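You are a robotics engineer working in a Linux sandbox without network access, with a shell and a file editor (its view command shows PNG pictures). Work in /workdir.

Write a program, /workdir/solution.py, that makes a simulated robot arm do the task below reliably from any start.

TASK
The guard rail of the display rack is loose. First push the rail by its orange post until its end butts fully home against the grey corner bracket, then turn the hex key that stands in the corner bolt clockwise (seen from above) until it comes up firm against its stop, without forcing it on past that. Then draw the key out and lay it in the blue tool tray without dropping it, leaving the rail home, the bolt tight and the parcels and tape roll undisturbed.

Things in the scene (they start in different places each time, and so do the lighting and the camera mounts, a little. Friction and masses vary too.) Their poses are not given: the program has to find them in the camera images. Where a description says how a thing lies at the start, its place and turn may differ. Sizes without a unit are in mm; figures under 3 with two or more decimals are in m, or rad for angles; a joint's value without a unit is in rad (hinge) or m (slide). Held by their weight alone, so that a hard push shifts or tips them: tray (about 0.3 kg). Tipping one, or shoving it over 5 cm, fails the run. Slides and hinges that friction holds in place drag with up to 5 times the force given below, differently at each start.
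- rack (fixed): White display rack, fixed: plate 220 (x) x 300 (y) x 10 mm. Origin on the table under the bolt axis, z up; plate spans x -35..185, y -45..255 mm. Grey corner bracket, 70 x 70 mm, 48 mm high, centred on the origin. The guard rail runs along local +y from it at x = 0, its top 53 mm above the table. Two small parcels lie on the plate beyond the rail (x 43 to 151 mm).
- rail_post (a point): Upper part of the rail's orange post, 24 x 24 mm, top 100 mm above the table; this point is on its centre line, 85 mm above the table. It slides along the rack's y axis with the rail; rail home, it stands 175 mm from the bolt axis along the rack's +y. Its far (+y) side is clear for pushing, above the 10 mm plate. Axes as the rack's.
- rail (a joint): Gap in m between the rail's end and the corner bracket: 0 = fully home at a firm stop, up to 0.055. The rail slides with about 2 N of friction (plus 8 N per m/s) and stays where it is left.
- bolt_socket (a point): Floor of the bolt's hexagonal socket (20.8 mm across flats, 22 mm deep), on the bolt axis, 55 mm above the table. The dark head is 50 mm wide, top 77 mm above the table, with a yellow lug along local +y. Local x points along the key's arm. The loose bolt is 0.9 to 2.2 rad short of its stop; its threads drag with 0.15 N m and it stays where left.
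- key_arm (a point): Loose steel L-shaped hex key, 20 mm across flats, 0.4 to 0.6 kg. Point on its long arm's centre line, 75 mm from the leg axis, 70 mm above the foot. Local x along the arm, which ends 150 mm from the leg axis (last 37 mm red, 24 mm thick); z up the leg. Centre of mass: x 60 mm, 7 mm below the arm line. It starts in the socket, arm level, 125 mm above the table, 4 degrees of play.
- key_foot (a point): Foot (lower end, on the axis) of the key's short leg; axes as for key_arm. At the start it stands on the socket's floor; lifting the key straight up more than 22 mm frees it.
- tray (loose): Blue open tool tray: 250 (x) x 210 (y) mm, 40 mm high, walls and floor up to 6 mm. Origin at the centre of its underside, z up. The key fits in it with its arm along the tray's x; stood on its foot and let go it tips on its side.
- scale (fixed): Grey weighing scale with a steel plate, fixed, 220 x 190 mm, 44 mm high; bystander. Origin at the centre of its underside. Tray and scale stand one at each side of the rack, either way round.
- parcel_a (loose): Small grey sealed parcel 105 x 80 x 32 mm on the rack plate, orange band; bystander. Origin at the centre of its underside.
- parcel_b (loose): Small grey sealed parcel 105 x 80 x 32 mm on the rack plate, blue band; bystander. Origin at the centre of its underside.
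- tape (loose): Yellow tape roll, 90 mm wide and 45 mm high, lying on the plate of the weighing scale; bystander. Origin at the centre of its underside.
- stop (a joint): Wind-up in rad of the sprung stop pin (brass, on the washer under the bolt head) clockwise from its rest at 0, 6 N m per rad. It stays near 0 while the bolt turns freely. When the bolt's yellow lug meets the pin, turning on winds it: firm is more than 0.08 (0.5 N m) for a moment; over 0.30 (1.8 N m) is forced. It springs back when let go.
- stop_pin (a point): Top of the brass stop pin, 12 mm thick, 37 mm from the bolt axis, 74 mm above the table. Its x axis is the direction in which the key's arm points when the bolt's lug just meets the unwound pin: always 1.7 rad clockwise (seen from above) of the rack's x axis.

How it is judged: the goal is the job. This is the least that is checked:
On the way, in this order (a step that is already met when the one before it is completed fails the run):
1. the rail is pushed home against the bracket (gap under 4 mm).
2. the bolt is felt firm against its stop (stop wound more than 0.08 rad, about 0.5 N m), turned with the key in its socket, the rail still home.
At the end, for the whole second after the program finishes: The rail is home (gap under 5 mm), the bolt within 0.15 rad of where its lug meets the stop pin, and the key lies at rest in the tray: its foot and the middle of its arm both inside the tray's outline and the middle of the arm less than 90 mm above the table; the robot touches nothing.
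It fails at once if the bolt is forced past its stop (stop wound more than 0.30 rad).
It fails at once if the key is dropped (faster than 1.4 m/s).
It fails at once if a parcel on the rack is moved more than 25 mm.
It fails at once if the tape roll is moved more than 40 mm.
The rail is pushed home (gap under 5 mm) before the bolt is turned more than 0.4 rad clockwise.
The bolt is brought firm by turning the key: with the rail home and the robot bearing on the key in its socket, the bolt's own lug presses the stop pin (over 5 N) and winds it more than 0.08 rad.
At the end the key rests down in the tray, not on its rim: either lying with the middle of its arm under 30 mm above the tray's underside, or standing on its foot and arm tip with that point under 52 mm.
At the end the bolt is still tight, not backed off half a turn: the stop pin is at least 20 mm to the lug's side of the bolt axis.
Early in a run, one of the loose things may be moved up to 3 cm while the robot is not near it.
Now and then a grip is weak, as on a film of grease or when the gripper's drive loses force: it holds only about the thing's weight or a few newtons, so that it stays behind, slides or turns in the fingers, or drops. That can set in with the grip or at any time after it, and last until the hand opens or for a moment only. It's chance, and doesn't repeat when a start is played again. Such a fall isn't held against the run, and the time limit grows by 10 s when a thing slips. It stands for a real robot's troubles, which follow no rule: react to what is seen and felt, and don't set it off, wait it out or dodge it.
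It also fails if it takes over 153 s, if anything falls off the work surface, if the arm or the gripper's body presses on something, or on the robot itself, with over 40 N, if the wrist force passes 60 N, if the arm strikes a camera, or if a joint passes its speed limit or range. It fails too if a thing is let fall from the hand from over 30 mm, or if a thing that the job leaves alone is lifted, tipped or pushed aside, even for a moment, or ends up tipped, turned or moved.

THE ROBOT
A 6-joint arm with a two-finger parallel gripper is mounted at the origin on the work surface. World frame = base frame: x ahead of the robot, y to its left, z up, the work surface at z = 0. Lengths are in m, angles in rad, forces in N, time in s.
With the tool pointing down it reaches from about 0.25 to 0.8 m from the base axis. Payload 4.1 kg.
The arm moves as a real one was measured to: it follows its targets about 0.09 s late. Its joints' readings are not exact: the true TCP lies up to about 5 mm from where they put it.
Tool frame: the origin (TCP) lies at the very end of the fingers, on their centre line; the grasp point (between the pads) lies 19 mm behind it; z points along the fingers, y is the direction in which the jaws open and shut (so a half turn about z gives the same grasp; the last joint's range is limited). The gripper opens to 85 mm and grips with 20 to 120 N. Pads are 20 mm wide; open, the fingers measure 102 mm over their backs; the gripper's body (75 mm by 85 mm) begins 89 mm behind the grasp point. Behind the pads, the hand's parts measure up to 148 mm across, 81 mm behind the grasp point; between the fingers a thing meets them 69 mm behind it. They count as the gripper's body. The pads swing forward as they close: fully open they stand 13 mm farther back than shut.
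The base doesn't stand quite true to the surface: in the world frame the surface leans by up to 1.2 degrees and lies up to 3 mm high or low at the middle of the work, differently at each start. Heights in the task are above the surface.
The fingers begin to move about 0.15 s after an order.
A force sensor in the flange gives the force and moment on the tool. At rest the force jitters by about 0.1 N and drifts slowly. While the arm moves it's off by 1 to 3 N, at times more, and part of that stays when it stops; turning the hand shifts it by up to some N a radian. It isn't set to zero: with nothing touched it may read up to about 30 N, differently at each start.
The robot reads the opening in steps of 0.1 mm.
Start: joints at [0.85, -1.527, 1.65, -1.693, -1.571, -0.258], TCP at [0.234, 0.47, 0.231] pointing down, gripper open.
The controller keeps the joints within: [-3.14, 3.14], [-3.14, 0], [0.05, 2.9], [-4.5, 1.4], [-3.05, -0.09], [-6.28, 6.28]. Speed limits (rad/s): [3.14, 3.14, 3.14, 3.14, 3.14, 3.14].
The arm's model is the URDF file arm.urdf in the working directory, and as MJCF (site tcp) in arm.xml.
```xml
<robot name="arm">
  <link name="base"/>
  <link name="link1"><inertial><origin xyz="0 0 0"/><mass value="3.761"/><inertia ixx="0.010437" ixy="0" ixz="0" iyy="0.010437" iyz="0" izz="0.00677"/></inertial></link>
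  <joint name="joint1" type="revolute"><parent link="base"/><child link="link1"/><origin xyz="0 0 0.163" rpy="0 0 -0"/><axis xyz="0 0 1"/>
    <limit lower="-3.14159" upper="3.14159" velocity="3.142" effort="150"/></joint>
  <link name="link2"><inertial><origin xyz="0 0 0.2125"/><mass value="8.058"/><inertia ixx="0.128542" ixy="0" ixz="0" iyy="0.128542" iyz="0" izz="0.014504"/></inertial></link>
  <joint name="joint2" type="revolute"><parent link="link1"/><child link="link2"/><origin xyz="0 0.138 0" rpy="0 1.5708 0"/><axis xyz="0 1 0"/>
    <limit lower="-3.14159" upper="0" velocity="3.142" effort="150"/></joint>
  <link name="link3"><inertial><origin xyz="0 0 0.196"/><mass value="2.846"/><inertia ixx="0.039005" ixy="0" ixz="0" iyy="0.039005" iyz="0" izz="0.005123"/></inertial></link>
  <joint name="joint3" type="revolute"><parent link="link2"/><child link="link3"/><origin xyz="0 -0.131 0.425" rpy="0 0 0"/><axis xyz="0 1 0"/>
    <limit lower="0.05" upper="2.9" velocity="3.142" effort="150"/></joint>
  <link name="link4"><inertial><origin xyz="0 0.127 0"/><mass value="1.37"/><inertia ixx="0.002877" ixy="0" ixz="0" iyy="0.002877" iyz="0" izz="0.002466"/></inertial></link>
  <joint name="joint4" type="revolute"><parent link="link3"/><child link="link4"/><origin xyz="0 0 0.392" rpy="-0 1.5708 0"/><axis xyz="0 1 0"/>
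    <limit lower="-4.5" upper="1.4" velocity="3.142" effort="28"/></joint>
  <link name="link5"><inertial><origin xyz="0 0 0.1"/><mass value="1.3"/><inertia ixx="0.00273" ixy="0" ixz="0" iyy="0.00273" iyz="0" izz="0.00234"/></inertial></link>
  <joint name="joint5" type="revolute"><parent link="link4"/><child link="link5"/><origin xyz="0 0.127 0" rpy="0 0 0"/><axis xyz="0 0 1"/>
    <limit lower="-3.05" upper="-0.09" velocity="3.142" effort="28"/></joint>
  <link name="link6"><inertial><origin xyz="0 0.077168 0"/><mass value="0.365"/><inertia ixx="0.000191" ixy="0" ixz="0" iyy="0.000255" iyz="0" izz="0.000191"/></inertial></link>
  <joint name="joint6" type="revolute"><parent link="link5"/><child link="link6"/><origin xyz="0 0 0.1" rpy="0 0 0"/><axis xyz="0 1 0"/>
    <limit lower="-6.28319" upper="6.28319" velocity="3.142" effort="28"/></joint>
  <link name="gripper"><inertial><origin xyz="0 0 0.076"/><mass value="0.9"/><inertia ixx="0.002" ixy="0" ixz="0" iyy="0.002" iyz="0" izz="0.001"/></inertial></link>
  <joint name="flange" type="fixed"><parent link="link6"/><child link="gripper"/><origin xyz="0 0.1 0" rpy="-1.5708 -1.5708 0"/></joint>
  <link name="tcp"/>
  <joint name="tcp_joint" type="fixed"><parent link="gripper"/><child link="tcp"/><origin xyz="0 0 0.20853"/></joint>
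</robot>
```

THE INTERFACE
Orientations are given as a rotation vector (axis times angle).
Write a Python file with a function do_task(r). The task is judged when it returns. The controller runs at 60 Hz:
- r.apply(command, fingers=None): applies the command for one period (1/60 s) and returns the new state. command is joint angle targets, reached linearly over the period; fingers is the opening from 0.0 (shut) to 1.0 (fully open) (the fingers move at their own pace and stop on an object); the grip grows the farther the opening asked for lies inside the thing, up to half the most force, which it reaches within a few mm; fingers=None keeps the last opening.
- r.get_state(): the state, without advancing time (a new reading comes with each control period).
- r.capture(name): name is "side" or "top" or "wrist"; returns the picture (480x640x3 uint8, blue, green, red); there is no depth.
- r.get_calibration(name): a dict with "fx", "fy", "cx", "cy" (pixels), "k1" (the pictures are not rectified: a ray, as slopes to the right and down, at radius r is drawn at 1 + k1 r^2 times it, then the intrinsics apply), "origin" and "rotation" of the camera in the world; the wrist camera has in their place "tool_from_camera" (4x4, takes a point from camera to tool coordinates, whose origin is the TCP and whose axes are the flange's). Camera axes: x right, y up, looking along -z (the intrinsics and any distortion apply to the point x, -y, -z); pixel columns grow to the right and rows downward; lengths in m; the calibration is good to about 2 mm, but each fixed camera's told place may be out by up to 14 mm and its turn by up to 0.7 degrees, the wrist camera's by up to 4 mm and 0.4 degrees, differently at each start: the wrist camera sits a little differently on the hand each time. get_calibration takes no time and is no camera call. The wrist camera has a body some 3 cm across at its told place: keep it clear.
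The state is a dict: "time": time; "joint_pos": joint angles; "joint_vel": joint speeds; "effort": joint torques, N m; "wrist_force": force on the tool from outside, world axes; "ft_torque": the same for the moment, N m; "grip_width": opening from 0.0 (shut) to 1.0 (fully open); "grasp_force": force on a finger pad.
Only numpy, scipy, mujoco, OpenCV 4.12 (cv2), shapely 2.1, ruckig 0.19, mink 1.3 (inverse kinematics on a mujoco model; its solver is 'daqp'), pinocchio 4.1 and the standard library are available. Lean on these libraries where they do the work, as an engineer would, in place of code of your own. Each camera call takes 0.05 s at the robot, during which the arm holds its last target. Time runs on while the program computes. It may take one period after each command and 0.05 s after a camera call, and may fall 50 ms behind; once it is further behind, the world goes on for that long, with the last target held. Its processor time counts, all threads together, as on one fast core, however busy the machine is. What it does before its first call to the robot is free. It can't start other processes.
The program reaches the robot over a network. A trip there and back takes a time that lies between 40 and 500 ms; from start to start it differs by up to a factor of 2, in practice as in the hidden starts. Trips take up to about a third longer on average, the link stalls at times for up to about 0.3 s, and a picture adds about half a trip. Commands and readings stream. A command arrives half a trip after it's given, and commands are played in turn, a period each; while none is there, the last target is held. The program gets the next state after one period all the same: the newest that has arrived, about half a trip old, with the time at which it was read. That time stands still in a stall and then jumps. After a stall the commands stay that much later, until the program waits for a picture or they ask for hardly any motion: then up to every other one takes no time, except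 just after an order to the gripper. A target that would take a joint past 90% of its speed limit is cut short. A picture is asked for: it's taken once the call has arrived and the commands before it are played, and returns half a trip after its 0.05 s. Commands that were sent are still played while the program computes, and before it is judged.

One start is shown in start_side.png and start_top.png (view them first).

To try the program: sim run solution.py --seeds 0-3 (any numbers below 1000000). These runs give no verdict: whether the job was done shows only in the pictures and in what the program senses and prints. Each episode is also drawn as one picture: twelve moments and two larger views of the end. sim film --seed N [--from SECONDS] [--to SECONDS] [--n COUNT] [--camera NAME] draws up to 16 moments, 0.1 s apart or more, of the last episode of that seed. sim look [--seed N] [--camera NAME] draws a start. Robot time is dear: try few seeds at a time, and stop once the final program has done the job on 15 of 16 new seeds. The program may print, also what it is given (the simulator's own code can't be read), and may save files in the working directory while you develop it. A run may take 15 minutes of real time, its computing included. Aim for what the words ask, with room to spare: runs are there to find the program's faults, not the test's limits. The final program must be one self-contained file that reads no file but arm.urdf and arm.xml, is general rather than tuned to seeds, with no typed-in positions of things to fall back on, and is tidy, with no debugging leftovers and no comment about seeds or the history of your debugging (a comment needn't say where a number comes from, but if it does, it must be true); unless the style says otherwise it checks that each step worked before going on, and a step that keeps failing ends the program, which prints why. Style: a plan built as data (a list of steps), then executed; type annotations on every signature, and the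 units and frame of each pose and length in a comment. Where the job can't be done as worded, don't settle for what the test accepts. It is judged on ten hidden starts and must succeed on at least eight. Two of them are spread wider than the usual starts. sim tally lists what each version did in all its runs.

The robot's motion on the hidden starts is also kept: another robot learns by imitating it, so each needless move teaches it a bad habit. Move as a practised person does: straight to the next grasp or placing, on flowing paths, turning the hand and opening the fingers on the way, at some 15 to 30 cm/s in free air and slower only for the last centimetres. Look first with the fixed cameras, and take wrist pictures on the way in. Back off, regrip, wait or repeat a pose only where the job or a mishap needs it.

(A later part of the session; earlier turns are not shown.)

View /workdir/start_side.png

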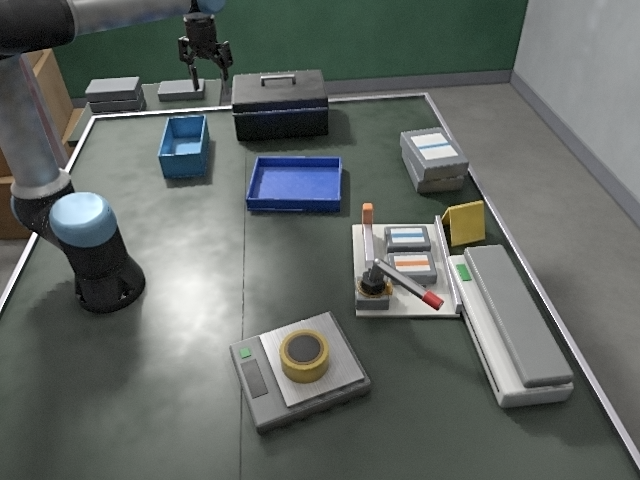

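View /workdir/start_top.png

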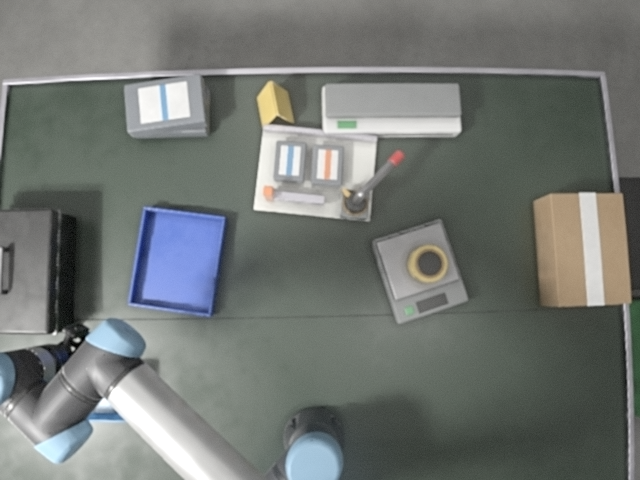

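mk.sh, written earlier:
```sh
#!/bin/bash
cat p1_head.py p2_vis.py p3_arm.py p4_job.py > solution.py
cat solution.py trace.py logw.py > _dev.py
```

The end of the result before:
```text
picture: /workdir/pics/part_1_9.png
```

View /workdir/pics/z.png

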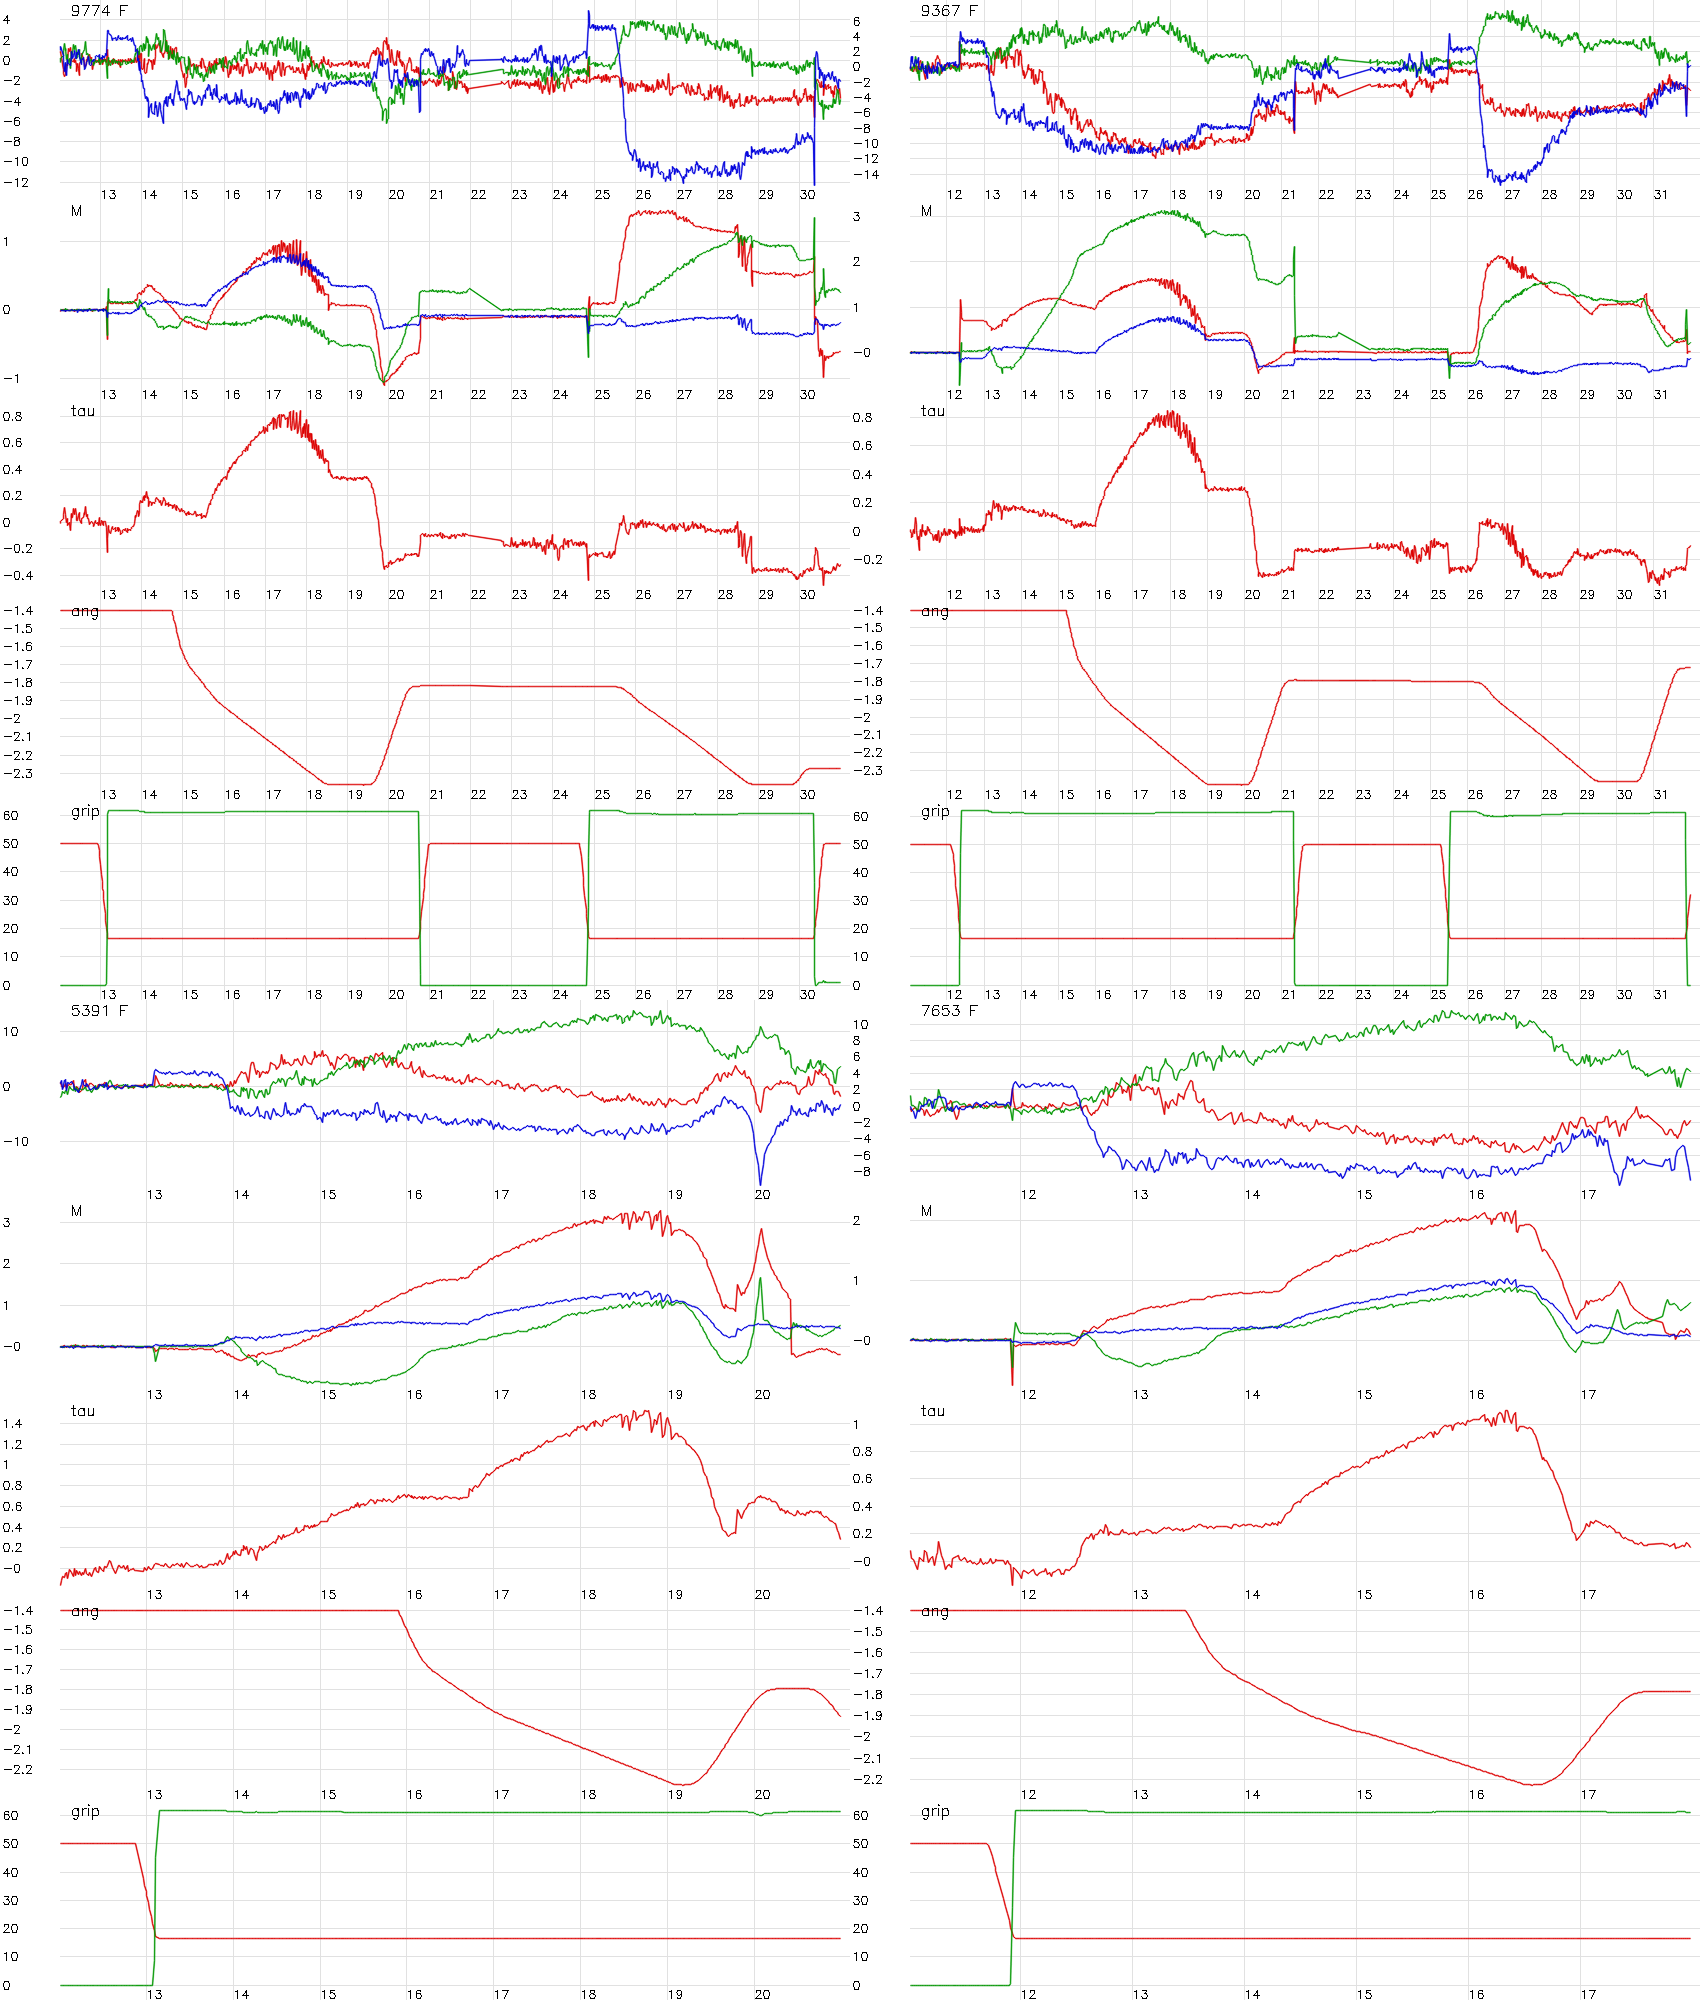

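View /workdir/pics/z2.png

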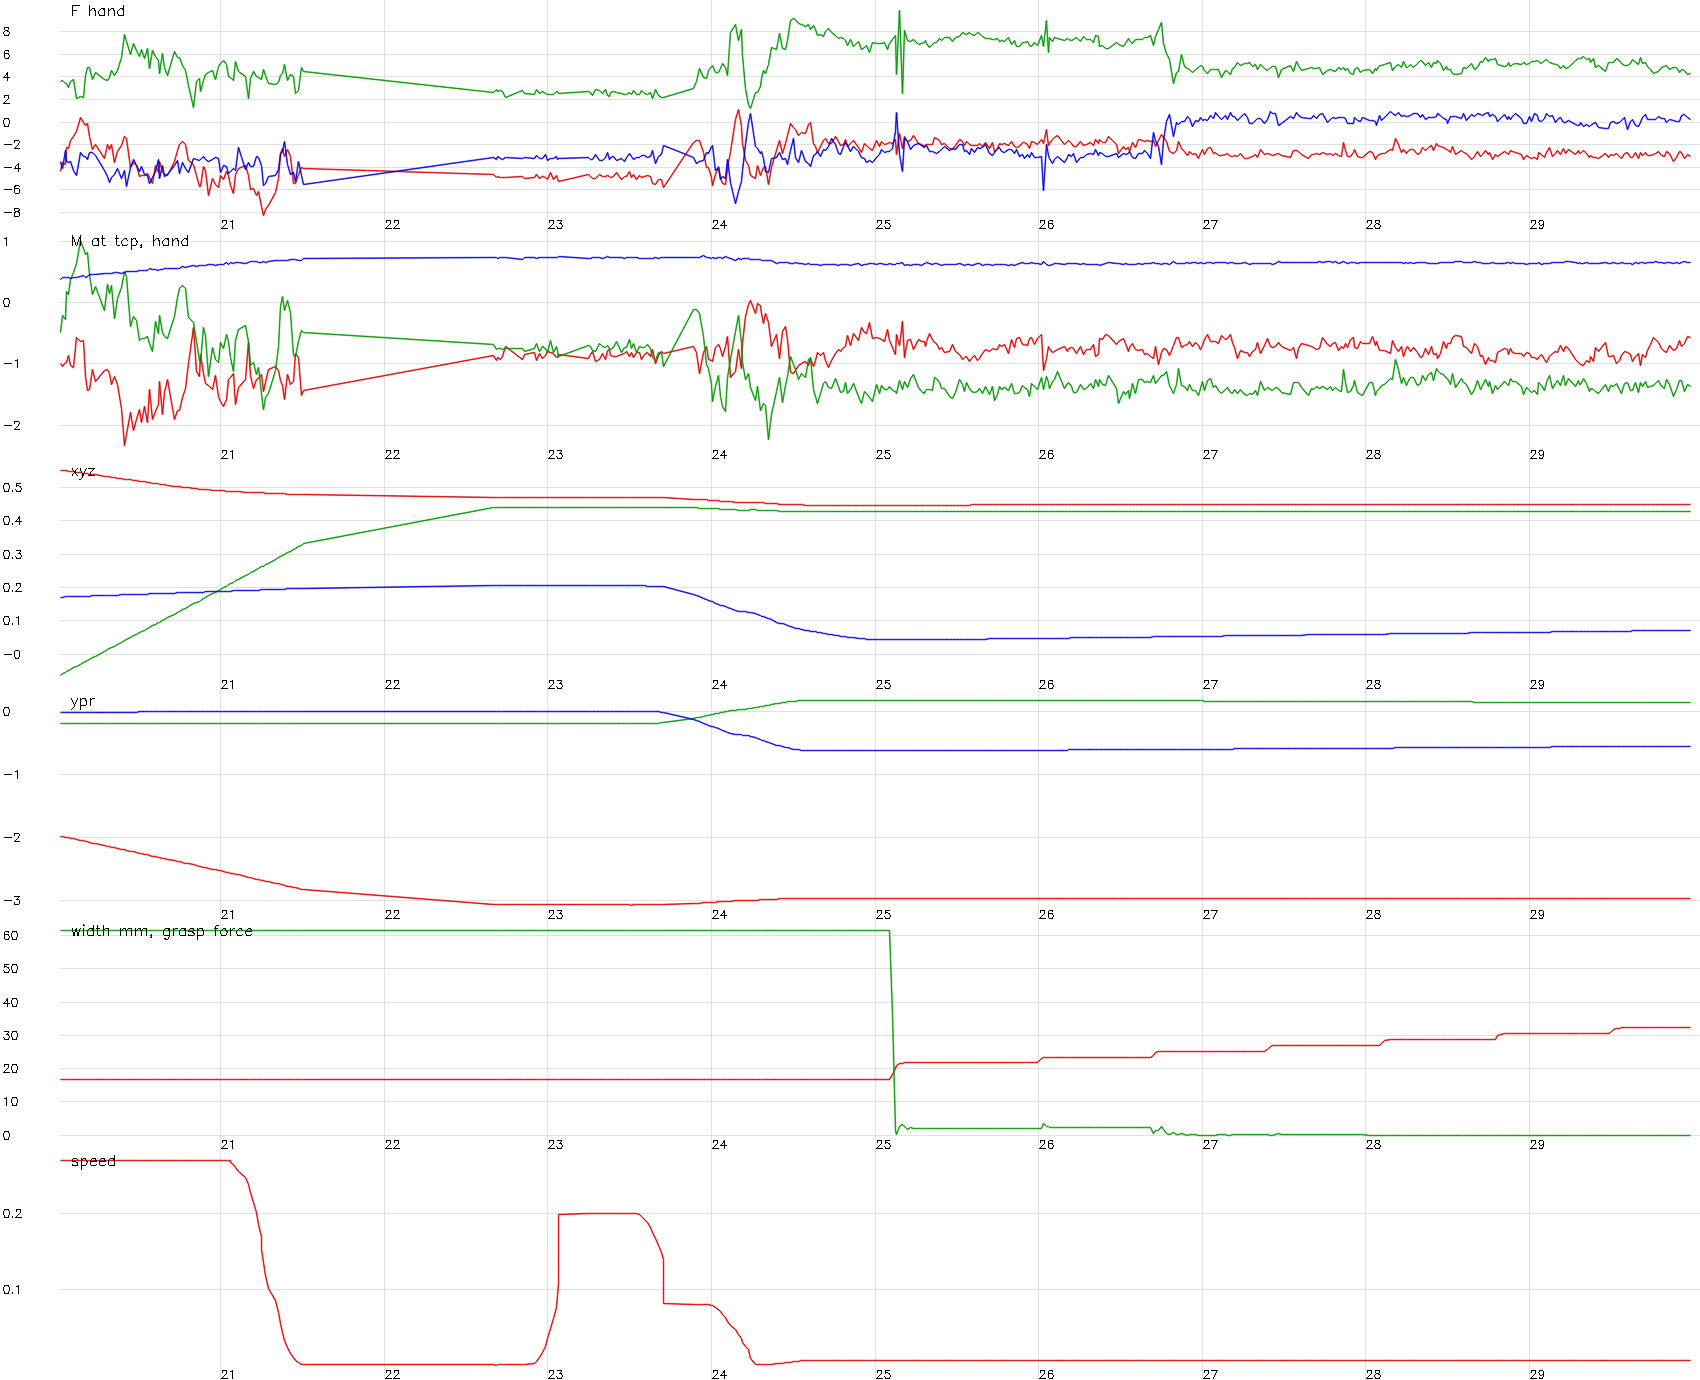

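```bash
cd /workdir; cat > curve.py <<'E'
exec(open('plot.py').read().replace("__main__","x"))
X=np.arange(-1.7,-2.36,-.05);print('           ',' '.join('%5.2f'%x for x in X))
for tag in sys.argv[1:]:
    A=load(tag);V=views(tag);r,_=fit_rack(V[1],find_rack(V[0]),48,place=.015,height=.005,yaw=.04,lean=.012)
    t=A['time'];i=np.argmax((A['grasp_force']>30)&(A['grip_width']>.15)&(t>9));F=A['wrist_force']-A['wrist_force'][i-30:i-15].mean(0);M=A['ft_torque']-A['ft_torque'][i-30:i-15].mean(0)
    S=np.array([moved(frame(*p),[0,0,.3085]) for p in A['P']])-r.pose[:3];tau=M[:,2]+np.cross(S,F)[:,2];ang=A['P'][:,3]-r.pose[3]
    j=i+np.argmax((ang[i:]<-1.85));e=j+np.argmax(ang[j:]>np.minimum.accumulate(ang[j:])+.01);s=slice(i,e);a=ang[s];T=tau[s]
    b=(a<-1.4)&(a>-1.72);pf=np.polyfit(a[b],T[b],1);base=np.polyval(pf,-1.72)
    R=frame(yaw=A['P'][e-20,3])[:3,:3]
    print(tag,'%5.2f'%base,' '.join('%5.2f'%(T[abs(a-x)<.012].mean()-base) if (abs(a-x)<.012).any() else '     ' for x in X),'peak %.2f'%(np.convolve(T,np.ones(4)/4,'valid').max()-base),'slope %.2f'%pf[0],'M',(R.T@M[e-20]).round(1)[:2],'Fz %.0f'%F[e-30:e-10,2].mean())
E
python curve.py 0568 4108 6585 7456 0605 7304 8846 5561 7653 9774 2011 9367 5391 6206
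```

View /workdir/pics/part_1_9.png

```text
            -1.70 -1.75 -1.80 -1.85 -1.90 -1.95 -2.00 -2.05 -2.10 -2.15 -2.20 -2.25 -2.30 -2.35
0568  0.14 -0.00 -0.00  0.00  0.10  0.23  0.38  0.50                                           peak 0.57 slope 0.01 M [ 3.9 -0.6] Fz -8
4108  0.23 -0.00  0.01  0.02  0.14  0.28  0.41  0.52  0.56                                     peak 0.59 slope -0.06 M [6.9 1.3] Fz -10
6585  0.18  0.01  0.01  0.02  0.11  0.26  0.38  0.54  0.61  0.72  0.79  0.81  0.71             peak 0.85 slope 0.04 M [3.4 1.6] Fz -9
7456  0.19  0.00  0.02  0.01  0.13  0.25  0.39  0.49  0.61  0.70  0.77  0.74  0.57             peak 0.80 slope 0.14 M [5.1 2. ] Fz -10
0605  0.24  0.01  0.01 -0.00  0.09  0.23  0.37  0.49  0.60  0.70  0.79  0.79                   peak 0.84 slope -0.01 M [ 1.  -0.8] Fz -5
7304 -0.04 -0.01  0.01  0.09  0.22  0.37  0.49  0.62  0.75  0.86  0.98  1.05  1.08             peak 1.10 slope 0.15 M [4.3 0.7] Fz 1
8846  0.31 -0.01  0.02  0.05  0.15  0.32  0.45  0.60  0.74  0.85                               peak 0.90 slope -0.14 M [3.2 1. ] Fz -9
5561  0.14 -0.00  0.02  0.03  0.06  0.25  0.39  0.52  0.64  0.75  0.84  0.76                   peak 0.87 slope 0.04 M [ 1.4 -0.9] Fz -6
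7653  0.26  0.00  0.01  0.01  0.11  0.25  0.38  0.51  0.61  0.71  0.78  0.78                   peak 0.81 slope -0.04 M [2.1 0.8] Fz -8
9774  0.06  0.00  0.00 -0.02  0.06  0.20  0.31  0.44  0.54  0.63  0.70  0.72  0.68  0.57  0.38 peak 0.75 slope 0.20 M [ 0.1 -0.5] Fz -2
2011  0.14 -0.01  0.02  0.02  0.16  0.30  0.46  0.61  0.75  0.88  0.81                         peak 0.97 slope -0.33 M [2.8 0.8] Fz -8
9367  0.04  0.00  0.02  0.01  0.12  0.25  0.36  0.48  0.59  0.69  0.75  0.76  0.71  0.60  0.43 peak 0.79 slope 0.11 M [0.4 2.6] Fz -8
5391  0.68  0.01  0.01 -0.01  0.09  0.24  0.36  0.48  0.60  0.70  0.77  0.80  0.72             peak 0.83 slope 0.05 M [3.1 1.1] Fz -8
6206  0.72 -0.00  0.02  0.04  0.14  0.32  0.49  0.64  0.78  0.92                               peak 1.01 slope -0.40 M [ 2.1 -1. ] Fz -3
```

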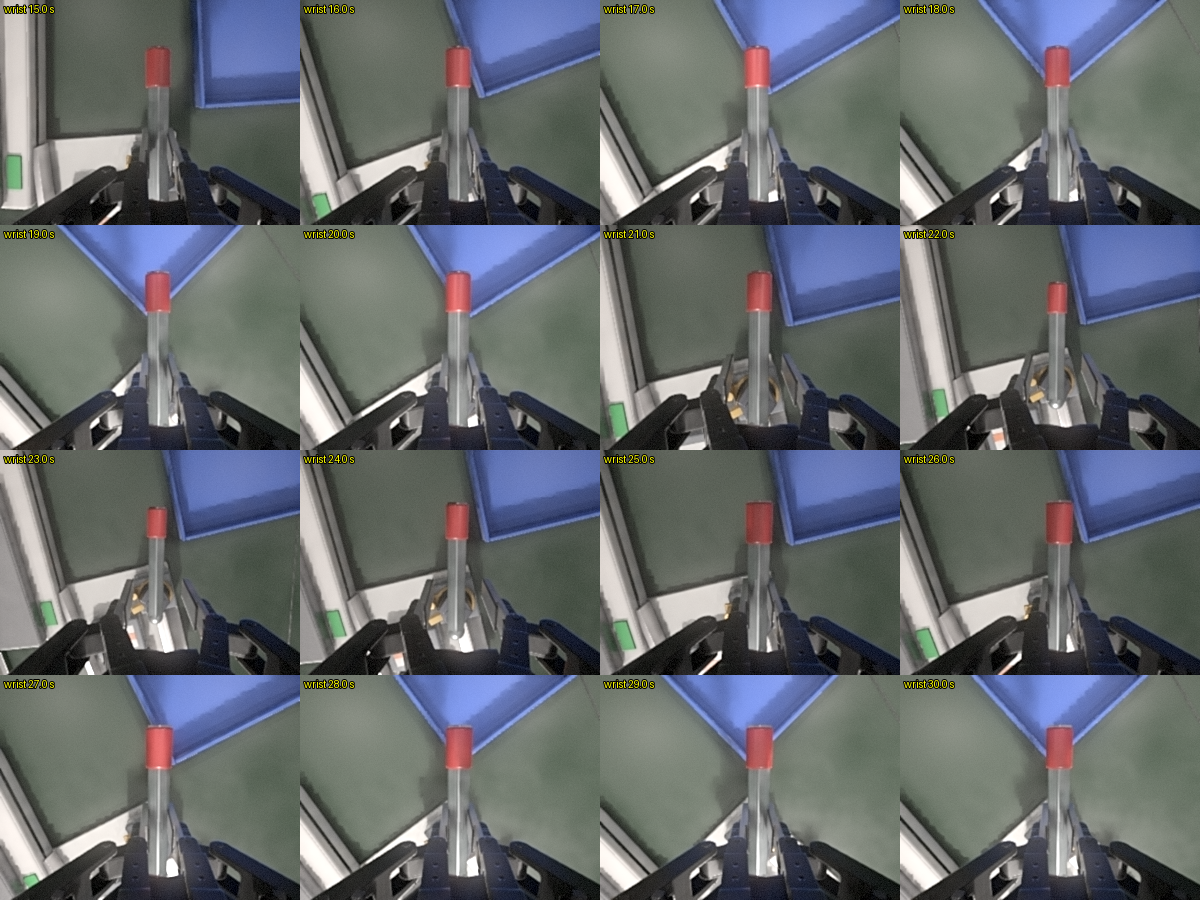

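```bash
cd /workdir; python - <<'E'
from ed import *
between('p4_job.py','FIRM_TORQUE =','DRAW_HEIGHT','''# The key twists in its socket as the stop winds, so the torque rises at only about 2.7 N m per rad of
# the hand, and at about 0.85 N m above the drag the hexagon rides over. The turn ends short of that.
RISING_TORQUE = 0.35  # N m above the threads' drag: the lug is on the pin
FINISH_ANGLE = 0.17  # rad that the hand turns on from there
FIRM_TORQUE = 0.58  # N m above the drag that must then be felt: the stop is wound 0.1 rad
SLACK_ANGLE = 0.10  # rad back from where the torque was rising: the key is slack, the lug still on the pin
LAST_ANGLE = STOP_ANGLE - 1.5  # rad, rack frame: as far as a key that has ridden over one face needs
''')
sub('p1_head.py',"when the lug meets the pin\n","when the lug meets the pin\nTHREAD_DRAG = 0.15  # N m\n")
sub('p4_job.py',"    drag: float = 0.5  # N m, of the bolt's threads\n","","rise: float = 0.0015","rise: float = 0.0",
"        key = frame(*self.rack.pose) @ key_in_socket(angle, sag, self.rack.key_rise + rise)","        key = frame(*self.rack.pose) @ key_in_socket(angle, sag, rise)",
"lambda: arm.force() > 15","lambda: arm.force() > 18")
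between('p4_job.py','def tighten','def unwinding','''def tighten(job: Job) -> None:
    """Level the key and turn it until the stop is felt, and then by a set angle more."""
    arm, rack = job.arm, job.rack
    legs = []
    for angle in np.arange(rack.key_angle - 0.02, min(LAST_ANGLE, rack.key_angle - 0.5), -0.02):
        unsettled = max(0.0, 1 - (rack.key_angle - angle) / 0.3)
        rate = 1.0 if angle > STOP_ANGLE + 0.02 else 0.35 if angle > STOP_ANGLE - 0.15 else 0.2  # rad/s
        legs.append(Leg(job.hand_in_socket(angle, unsettled * rack.key_sag, unsettled * rack.key_rise),
                        rate * KEY_BALANCE_X))
    free = []  # (hand angle, torque) short of the stop: the drag, plus the sensor's drift as it turns
    excess, rising_at = 0.0, None  # N m above the drag; rad, rack frame

    def feel() -> bool:
        """Take in the latest reading; returns whether the bolt is firm."""
        nonlocal excess, rising_at
        angle = pose_of(arm.hand(), rack.pose[3] + STOP_ANGLE)[3] - rack.pose[3]
        torque = arm.torque_about(frame(*rack.pose))
        if STOP_ANGLE < angle < min(STOP_ANGLE + 0.5, rack.key_angle - 0.3):
            free.append((angle, torque))
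        elif angle < STOP_ANGLE:
            measured = len(free) > 10 and free[0][0] - free[-1][0] > 0.25
            excess = torque - (np.polyval(np.polyfit(*np.transpose(free), 1), angle) if measured else THREAD_DRAG)
            if rising_at is None and excess > RISING_TORQUE:
                rising_at = angle
        return excess > FIRM_TORQUE

    def done() -> bool:
        feel()
        finished = rising_at is not None and arm.pose[3] - rack.pose[3] < rising_at - FINISH_ANGLE
        return finished or excess > 1.1 or job.key_lost() or arm.force() > FORCE_LIMIT

    arm.follow(legs, done)
    job.tight = feel() or arm.hold(1.2, feel)
    slack = arm.pose[3] - rack.pose[3] if rising_at is None else rising_at + SLACK_ANGLE
    job.rack = replace(rack, key_angle=slack, key_sag=Rack.key_sag, key_rise=0.0)
    if not job.tight:
        arm.follow(unwinding(job))
        raise StepFailed(f"no firm stop: only {excess:.2f} N m above the threads' drag")


''')
between('p4_job.py','def set_key_down','def release_key','''def set_key_down(job: Job) -> None:
    """Lean the key on the way down, and creep the last stretch until the tray's floor is felt."""
    arm, rest = job.arm, job.hand_for(resting_key(job))
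    clear = raised(rest, 0.008 + job.doubt)
    pressed = 0  # readings in a row

    def touched() -> bool:
        nonlocal pressed
        job.key = arm.hand() @ job.held
        if arm.hand()[2, 3] > clear[2] + 0.003:
            arm.tare()  # tilting and braking both shift the readings
            return job.key_lost()
        pressed = pressed + 1 if np.linalg.norm(arm.sideways_force()) > 2.0 or arm.wrench()[2] > 6 else 0
        return job.key_lost() or pressed >= 3

    felt = arm.follow([Leg(raised(clear, 0.035), 0.2), Leg(clear, 0.08),
                       Leg(raised(rest, 0.007), 0.011), Leg(raised(rest, -0.014), 0.007)], touched)
    felt = felt or arm.hold(0.8, touched)
    if job.key_lost():
        raise StepFailed("the key slipped from the fingers")
    if not felt:
        raise StepFailed("the key did not meet the tray's floor")


''')
sub('trace.py',"drag {job.drag:.2f} ","")
E
cat > lug.py <<'E'

_exec=execute
def execute(plan,job):
    _exec(plan,job)
    a=job.arm;r=job.rack
    a.follow([Leg(np.r_[a.pose[:2],.2,a.pose[3:]],.2),Leg(np.r_[r.at(0.07,0,.17)[:3],r.pose[3]-np.pi,0,0],.3,.085)]);v=a.wrist_view()
    r,m=fit_rack(v,r,8,place=.003,height=.002,yaw=.004,lean=.002)
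    g=np.mgrid[.07:-.07:560j,.25:-.07:1280j];P=np.stack([g[0],g[1],0*g[0]+.073],-1)
    im=cv2.remap(a.robot.shots[-1][1],v.project(moved(frame(*r.pose),P)).astype(np.float32),None,1)
    for da,c in((0,(0,255,0)),(.15,(0,0,255))):
        t=STOP_ANGLE+np.pi/2+da;cv2.line(im,(1000,280),(int(1000-240*np.sin(t)),int(280-240*np.cos(t))),c,1)
    cv2.imwrite('pics/lug_%04d.png'%(int(abs(a.robot.shots[0][3]['origin'][0])*1e6)%10000),im[20:400,760:1200])
E
cat >> mk.sh <<'E'
cat solution.py trace.py lug.py logw.py > _lug.py
E
./mk.sh; sim run _lug.py --seeds 9,11,13; python curve.py 9774 9367 6206; python -c "
import cv2,numpy as np
cv2.imwrite('pics/z2.png',np.hstack([cv2.imread(f'pics/lug_{t}.png') for t in (9774,9367,6206)]))"; python tq.py 9774:12:21 9367:11:21
```

View /workdir/pics/z2.png

View /workdir/pics/z.png

```text
seed 9: ran (31.14 s, 0.78 s of it while the program computed)
  peaks (forces smoothed over 0.04 s; joint_speed as a share of its limit): {'wrist_N': 29.5, 'joint_speed': 0.75}
  printed:
    0.0 survey tray [ 0.4028 -0.3254  0.0008  0.1128  0.     -0.    ] held None doubt 0.0
    4.0 look_at_rack [ 0.5839 -0.109  -0.0002  0.1267  0.0066 -0.0038] gap 0.0467 ang -0.753 sag 0.160 rise 0.0000 socket cam [ 0.0002 -0.0013  0.0005]
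    8.3 push_rail at -3.3mm
    11.1 find_key [ 0.5841 -0.1106 -0.0018  0.1231  0.0066 -0.004 ] gap 0.0000 ang -0.762 sag 0.156 rise -0.0000 socket cam [ 0.0002 -0.0013  0.0005]
    16.6 tighten reached -2.117 slack -1.845 F 2.9
    20.3 look_at_tray tray [ 0.4112 -0.3193  0.0036  0.1162  0.0109  0.0018] held [-0.0592 -0.0001  0.0257 -0.0034  0.1787 -0.0075] doubt 0.0
    23.3 set_key_down touch -0.2mm
    26.7 release_key [ 0.0689 -0.0115  0.0197 -3.1373]
    Done after 26.7 s: rail home, bolt tight, key in the tray.
    tag 9774
seed 11: ran (33.62 s, 0.83 s of it while the program computed)
  peaks (forces smoothed over 0.04 s; joint_speed as a share of its limit): {'wrist_N': 28.07, 'joint_speed': 0.53}
  printed:
    0.0 survey tray [ 0.5031  0.3825  0.0002 -0.0435  0.     -0.    ] held None doubt 0.0
    4.1 look_at_rack [ 0.499  -0.0994 -0.0044 -0.2062  0.0041 -0.004 ] gap 0.0297 ang 0.426 sag 0.172 rise -0.0001 socket cam [ 0.0029 -0.001   0.0001]
    7.7 push_rail at -1.5mm
    10.3 find_key [ 0.5003 -0.0998 -0.0046 -0.209   0.0035 -0.0038] gap -0.0002 ang 0.442 sag 0.170 rise -0.0002 socket cam [ 0.0029 -0.001   0.0001]
    17.1 tighten reached -2.112 slack -1.838 F 11.4
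    21.8 look_at_tray tray [ 0.5107  0.4133 -0.0052 -0.0434 -0.0072  0.0007] held [-0.0594  0.0002  0.0259 -0.0068  0.1825 -0.002 ] doubt 0.0
    25.0 set_key_down touch -0.6mm
    28.4 release_key [ 0.0676  0.0178  0.0046 -3.1367]
    Done after 28.4 s: rail home, bolt tight, key in the tray.
    tag 9367
seed 13: ran (34.22 s, 0.85 s of it while the program computed)
  peaks (forces smoothed over 0.04 s; joint_speed as a share of its limit): {'wrist_N': 32.55, 'joint_speed': 0.56}
  printed:
    0.0 survey tray [ 0.4616  0.4467 -0.0001  0.068  -0.     -0.0001] held None doubt 0.0
    4.2 look_at_rack [ 0.5816 -0.0592 -0.0036 -0.1012  0.0083 -0.0033] gap 0.0264 ang 0.364 sag 0.163 rise -0.0000 socket cam [-0.0003 -0.0022  0.0034]
    8.0 push_rail at -2.9mm
    10.6 find_key [ 0.5827 -0.0587 -0.0027 -0.1025  0.0088 -0.0031] gap -0.0015 ang 0.376 sag 0.171 rise -0.0001 socket cam [-0.0003 -0.0022  0.0034]
    17.4 tighten reached -2.110 slack -1.836 F 11.9
    22.1 look_at_tray tray [0.4405 0.4073 0.0024 0.0735 0.0059 0.0044] held [-0.0609  0.0001  0.0264  0.0012  0.182   0.0004] doubt 0.0
    25.2 set_key_down touch 1.0mm
    28.9 release_key [ 0.0698 -0.003   0.0186  3.0641]
    Done after 28.9 s: rail home, bolt tight, key in the tray.
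    tag 6206
seed 9 drawn, picture: /workdir/pics/film_37_9.png
seed 11 drawn, picture: /workdir/pics/film_37_11.png
seed 13 drawn, picture: /workdir/pics/film_37_13.png
3 run
            -1.70 -1.75 -1.80 -1.85 -1.90 -1.95 -2.00 -2.05 -2.10 -2.15 -2.20 -2.25 -2.30 -2.35
9774  0.06 -0.00  0.01 -0.01  0.07  0.21  0.33  0.45  0.56  0.66                               peak 0.70 slope 0.26 M [ 0.8 -0.4] Fz -3
9367  0.04  0.00  0.00  0.00  0.09  0.23  0.37  0.50  0.62  0.61                               peak 0.72 slope 0.13 M [0.9 2.2] Fz -9
6206  0.75 -0.00  0.02  0.04  0.13  0.32  0.48  0.66  0.80  0.90                               peak 0.97 slope -0.46 M [ 2.1 -1.3] Fz -1
```

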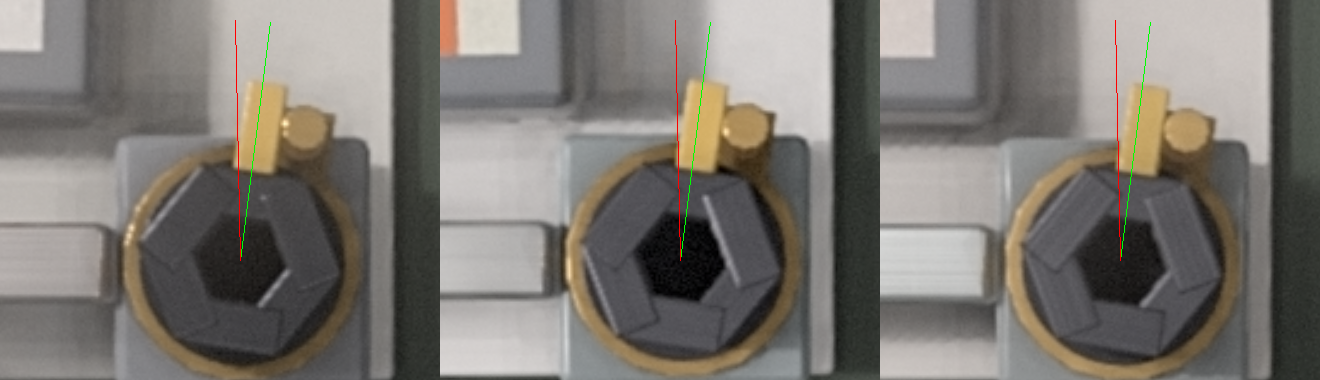

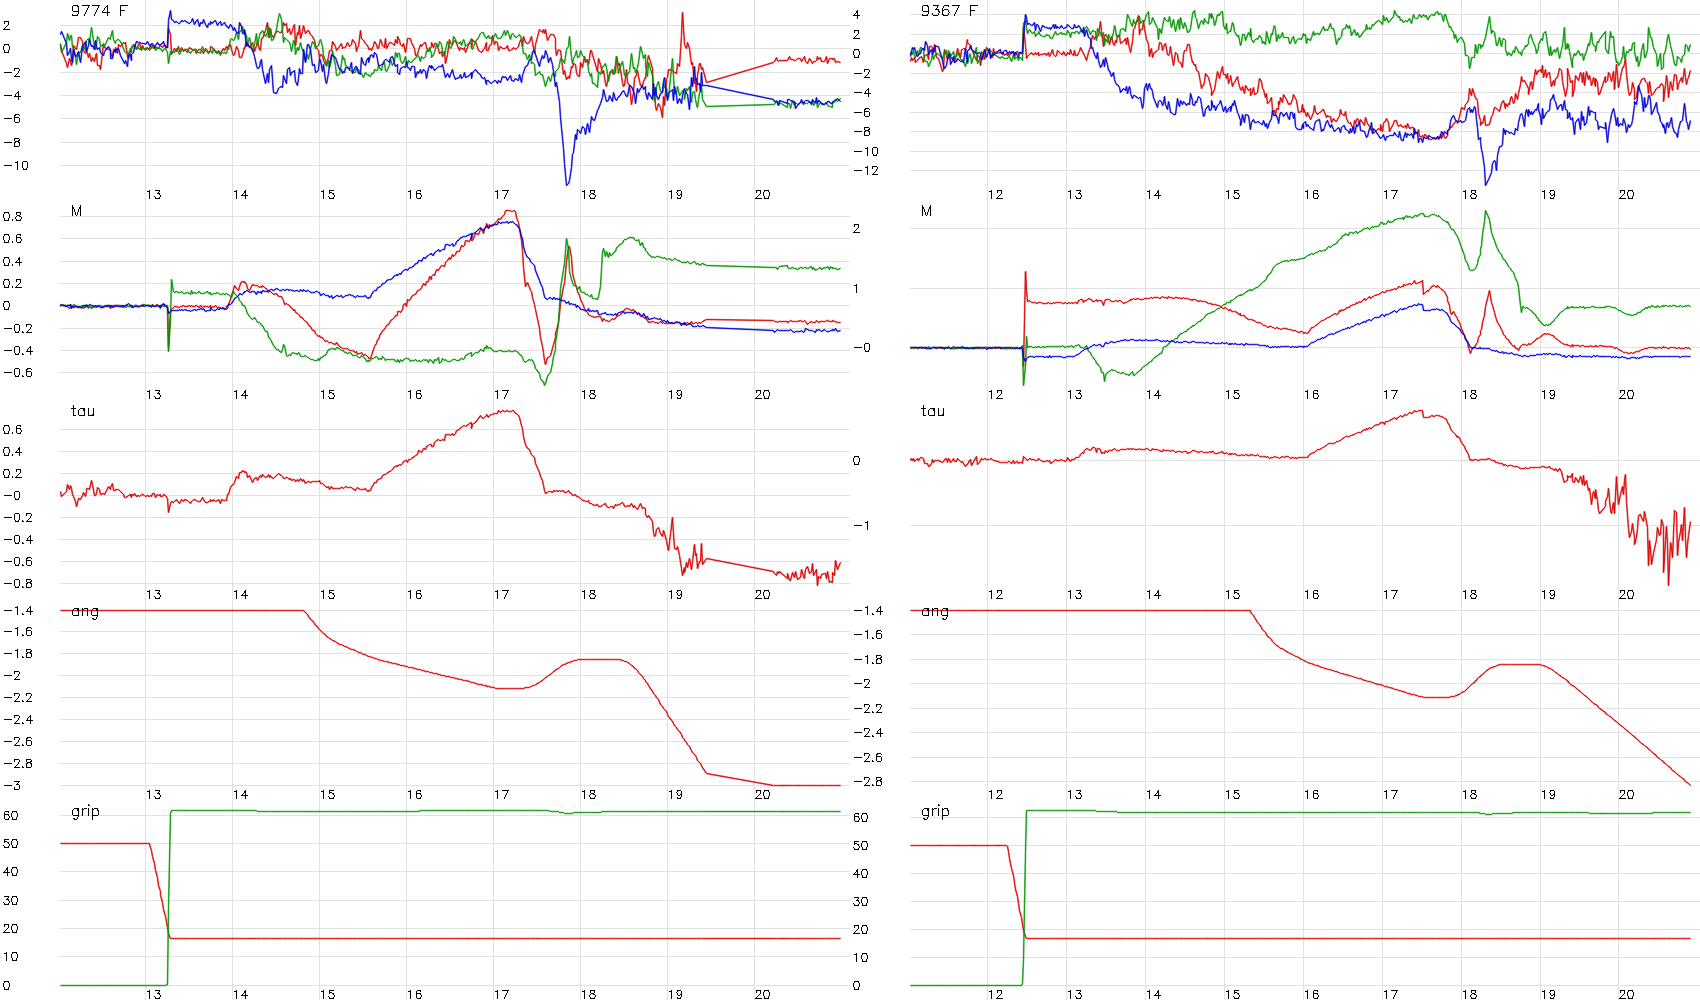

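```bash
cd /workdir; sed -i 's/FINISH_ANGLE = 0.17/FINISH_ANGLE = 0.16/' p4_job.py; cat > t.py <<'E'
exec(open('plot.py').read().replace("__main__","x"))
for t in('9774','9367','6206','2011','7304'):
    A=load(t);v=abs(np.diff(A['cmd'],axis=0))*60;i,j=np.unravel_index(v.argmax(),v.shape);w=abs(A['joint_vel']);k,l=np.unravel_index(w.argmax(),w.shape);print(t,v.max(),A['time'][i],j,'|',w.max(),A['time'][k],l,A['joint_pos'][k],A['joint_pos'].min(0),A['joint_pos'].max(0))
E
python t.py; cat > drop.py <<'E'

_carry=carry_key;_n=[0]
def carry_key(job):
    a=job.arm
    if _n[0]==0:
        _n[0]=1;orig=a.robot.apply;st={'k':None};p0=a.pose[:2].copy()
        frac=(int(abs(a.robot.shots[0][3]['origin'][0])*1e6)%10)/10*.8+.1;D=np.linalg.norm(job.tray[:2]-p0)*frac;print('drop at',frac)
        def ap(q,f=None):
            if st['k'] is None and np.linalg.norm(a.pose[:2]-p0)>D:st['k']=0
            if st['k'] is not None:
                st['k']+=1
                if st['k']<14:f=.3
            return orig(q,f)
        a.robot.apply=ap
    _carry(job)
E
echo 'cat solution.py trace.py drop.py logw.py > _drop.py' >> mk.sh; ./mk.sh; sim run _drop.py --seeds 14-17
```

```text
9774 2.3925552815306528 21.0417 3 | 2.352891556124871 21.6083 3 [-0.7807 -1.54    2.1771 -2.5961 -1.818   2.2932] [-0.8454 -1.5955  1.3697 -3.2155 -1.927  -0.2581] [ 0.8499 -1.1381  2.3802 -1.6404 -1.5708  2.6614]
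9367 1.706154514874214 22.2833 3 | 1.676461291446572 22.9833 3 [ 0.336  -1.2166  1.497  -1.8856 -1.3447  3.487 ] [-0.4766 -1.5984  1.1074 -2.7609 -1.8143 -0.6141] [ 0.8499 -1.0757  2.0182 -1.4369 -0.9856  3.5586]
6206 1.8100625876163168 22.6 3 | 1.760261237971828 23.2667 3 [ 0.4371 -1.2752  1.5475 -1.8482 -1.3549  3.4798] [-0.3412 -1.5412  1.1756 -2.6944 -1.8156 -0.5418] [ 0.8499 -1.1016  2.1429 -1.456  -0.9493  3.5738]
2011 2.294068109809899 22.0 3 | 2.2570466970290113 22.5667 3 [-0.9246 -1.5066  2.149  -2.6046 -1.8103  2.2664] [-0.9428 -1.5592  1.2732 -3.2091 -1.8982 -0.2581] [ 0.8499 -1.0903  2.3452 -1.609  -1.5708  2.3363]
7304 2.250908861740939 27.4333 3 | 2.208321382505018 28.0667 3 [-0.708  -1.5652  2.2487 -2.6416 -1.8614  2.4318] [-0.7684 -1.6288  1.3243 -3.2386 -1.9733 -0.2581] [ 0.8499 -1.1258  2.4464 -1.6209 -1.5708  2.509 ]
seed 14: ran (36.24 s, 0.68 s of it while the program computed)
  peaks (forces smoothed over 0.04 s; joint_speed as a share of its limit): {'wrist_N': 27.57, 'joint_speed': 0.55}
  printed:
    0.0 survey tray [ 0.3831  0.2951  0.0004  0.0572 -0.     -0.    ] held None doubt 0.0
    3.6 look_at_rack [ 0.5799 -0.1017  0.0014  0.16   -0.0001 -0.0045] gap 0.0446 ang -0.172 sag 0.160 rise -0.0000 socket cam [ 0.0019 -0.0005  0.001 ]
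    8.0 push_rail at -4.0mm
    10.5 find_key [ 0.5804 -0.1029  0.0008  0.1596 -0.0004 -0.0042] gap -0.0018 ang -0.192 sag 0.160 rise -0.0001 socket cam [ 0.0019 -0.0005  0.001 ]
    16.2 tighten reached -2.098 slack -1.835 F 6.4
    drop at 0.1
    18.8 s: could not carry the key to the tray: the key slipped from the fingers
    21.3 find_key [ 0.5804 -0.1029  0.0008  0.1596 -0.0004 -0.0042] gap -0.0018 ang -1.835 sag 0.160 rise 0.0000 loose cam [ 0.0019 -0.0005  0.001 ]
    28.9 look_at_tray tray [ 0.371   0.2782 -0.0032  0.0524 -0.0036  0.0002] held [-0.06    0.0003  0.0095 -0.0024  0.0548 -0.    ] doubt 0.0
    31.7 set_key_down touch 1.7mm
    34.6 release_key [-0.0747  0.0007  0.013  -0.0015]
    Done after 34.6 s: rail home, bolt tight, key in the tray.
    tag 4950
seed 15: stopped at 32.33 s: the force at the wrist passed 60 N (32.33 s, 0.55 s of it while the program computed)
  peaks (forces smoothed over 0.04 s; joint_speed as a share of its limit): {'wrist_N': 61.8, 'joint_speed': 0.4}
  printed:
    0.0 survey tray [ 0.3635 -0.3269  0.0008  0.0818  0.     -0.    ] held None doubt 0.0
    4.2 look_at_rack [ 0.5693 -0.0617 -0.0048 -0.1969  0.0072  0.0013] gap 0.0400 ang -0.219 sag 0.161 rise -0.0000 socket cam [0.     0.004  0.0022]
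    8.6 push_rail at -3.9mm
    11.4 find_key [ 0.5707 -0.0623 -0.0056 -0.1976  0.0073  0.0013] gap -0.0000 ang -0.216 sag 0.165 rise -0.0001 socket cam [0.     0.004  0.0022]
    17.5 tighten reached -2.094 slack -1.832 F 10.7
    drop at 0.18000000000000002
    20.0 s: could not carry the key to the tray: the key slipped from the fingers
    26.8 find_key [ 0.5707 -0.0623 -0.0056 -0.1976  0.0073  0.0013] gap -0.0000 ang -1.832 sag 0.160 rise 0.0000 loose cam [0.     0.004  0.0022]
    tag 4041
seed 16: ran (42.63 s, 0.6 s of it while the program computed)
  peaks (forces smoothed over 0.04 s; joint_speed as a share of its limit): {'wrist_N': 26.8, 'joint_speed': 0.44}
  printed:
    0.0 survey tray [ 0.4901  0.3585  0.     -0.1109 -0.     -0.0001] held None doubt 0.0
    3.9 look_at_rack [ 0.4571 -0.0495  0.0051 -0.0661  0.0038 -0.0059] gap 0.0443 ang -0.732 sag 0.160 rise 0.0000 socket cam [0.0025 0.0009 0.0012]
    8.0 push_rail at -2.9mm
    10.9 find_key [ 0.4584 -0.0502  0.0036 -0.067   0.004  -0.006 ] gap 0.0000 ang -0.741 sag 0.163 rise -0.0000 socket cam [0.0025 0.0009 0.0012]
    16.3 tighten reached -2.091 slack -1.829 F 9.4
    drop at 0.42000000000000004
    19.7 s: could not carry the key to the tray: the key slipped from the fingers
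    23.6 find_key [ 0.4584 -0.0502  0.0036 -0.067   0.004  -0.006 ] gap 0.0000 ang -1.829 sag 0.160 rise 0.0000 loose cam [0.0025 0.0009 0.0012]
    31.4 look_at_tray tray [ 0.489   0.3545  0.0007 -0.108   0.0025 -0.0032] held [-0.058  -0.0005 -0.007   0.0008 -0.0763  0.    ] doubt 0.02
    37.2 set_key_down touch -6.3mm
    40.8 release_key [ 0.0753 -0.0004  0.0024  3.1308]
    Done after 40.8 s: rail home, bolt tight, key in the tray.
    tag 5894
seed 17: stopped at 33.22 s: the force at the wrist passed 60 N (33.22 s, 0.72 s of it while the program computed)
  peaks (forces smoothed over 0.04 s; joint_speed as a share of its limit): {'wrist_N': 60.01, 'joint_speed': 0.3}
  printed:
    0.0 survey tray [ 0.3322 -0.3926  0.0004  0.124   0.      0.    ] held None doubt 0.0
    4.3 look_at_rack [ 0.58   -0.1215 -0.0001 -0.0571  0.0035 -0.0013] gap 0.0297 ang 0.157 sag 0.160 rise -0.0000 socket cam [-0.0017  0.0005  0.0028]
    8.5 push_rail at -3.7mm
    11.2 find_key [ 0.5826 -0.1212  0.002  -0.0571  0.0035 -0.0006] gap -0.0024 ang 0.145 sag 0.166 rise -0.0000 socket cam [-0.0017  0.0005  0.0028]
    17.7 tighten reached -2.093 slack -1.831 F 18.9
    drop at 0.42000000000000004
    21.4 look_at_tray tray [ 0.3487 -0.4018  0.0004  0.124   0.      0.    ] held [-0.0591  0.      0.0251 -0.      0.1698 -0.0001] doubt 0.0
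    21.4 s: could not look at tray and key: the key slipped from the fingers
    23.9 find_key [ 0.5826 -0.1212  0.002  -0.0571  0.0035 -0.0006] gap -0.0024 ang -1.831 sag 0.160 rise 0.0000 loose cam [-0.0017  0.0005  0.0028]
    30.9 look_at_tray tray [ 0.3421 -0.4242 -0.0064  0.1687 -0.0068  0.0094] held [-0.06    0.0002  0.0151 -0.0005  0.1071 -0.    ] doubt 0.0
    33.0 set_key_down touch 19.0mm
    tag 4614
seed 14 drawn, picture: /workdir/pics/film_41_14.png
seed 15 drawn, picture: /workdir/pics/film_41_15.png
seed 16 drawn, picture: /workdir/pics/film_41_16.png
seed 17 drawn, picture: /workdir/pics/film_41_17.png
4 run
```

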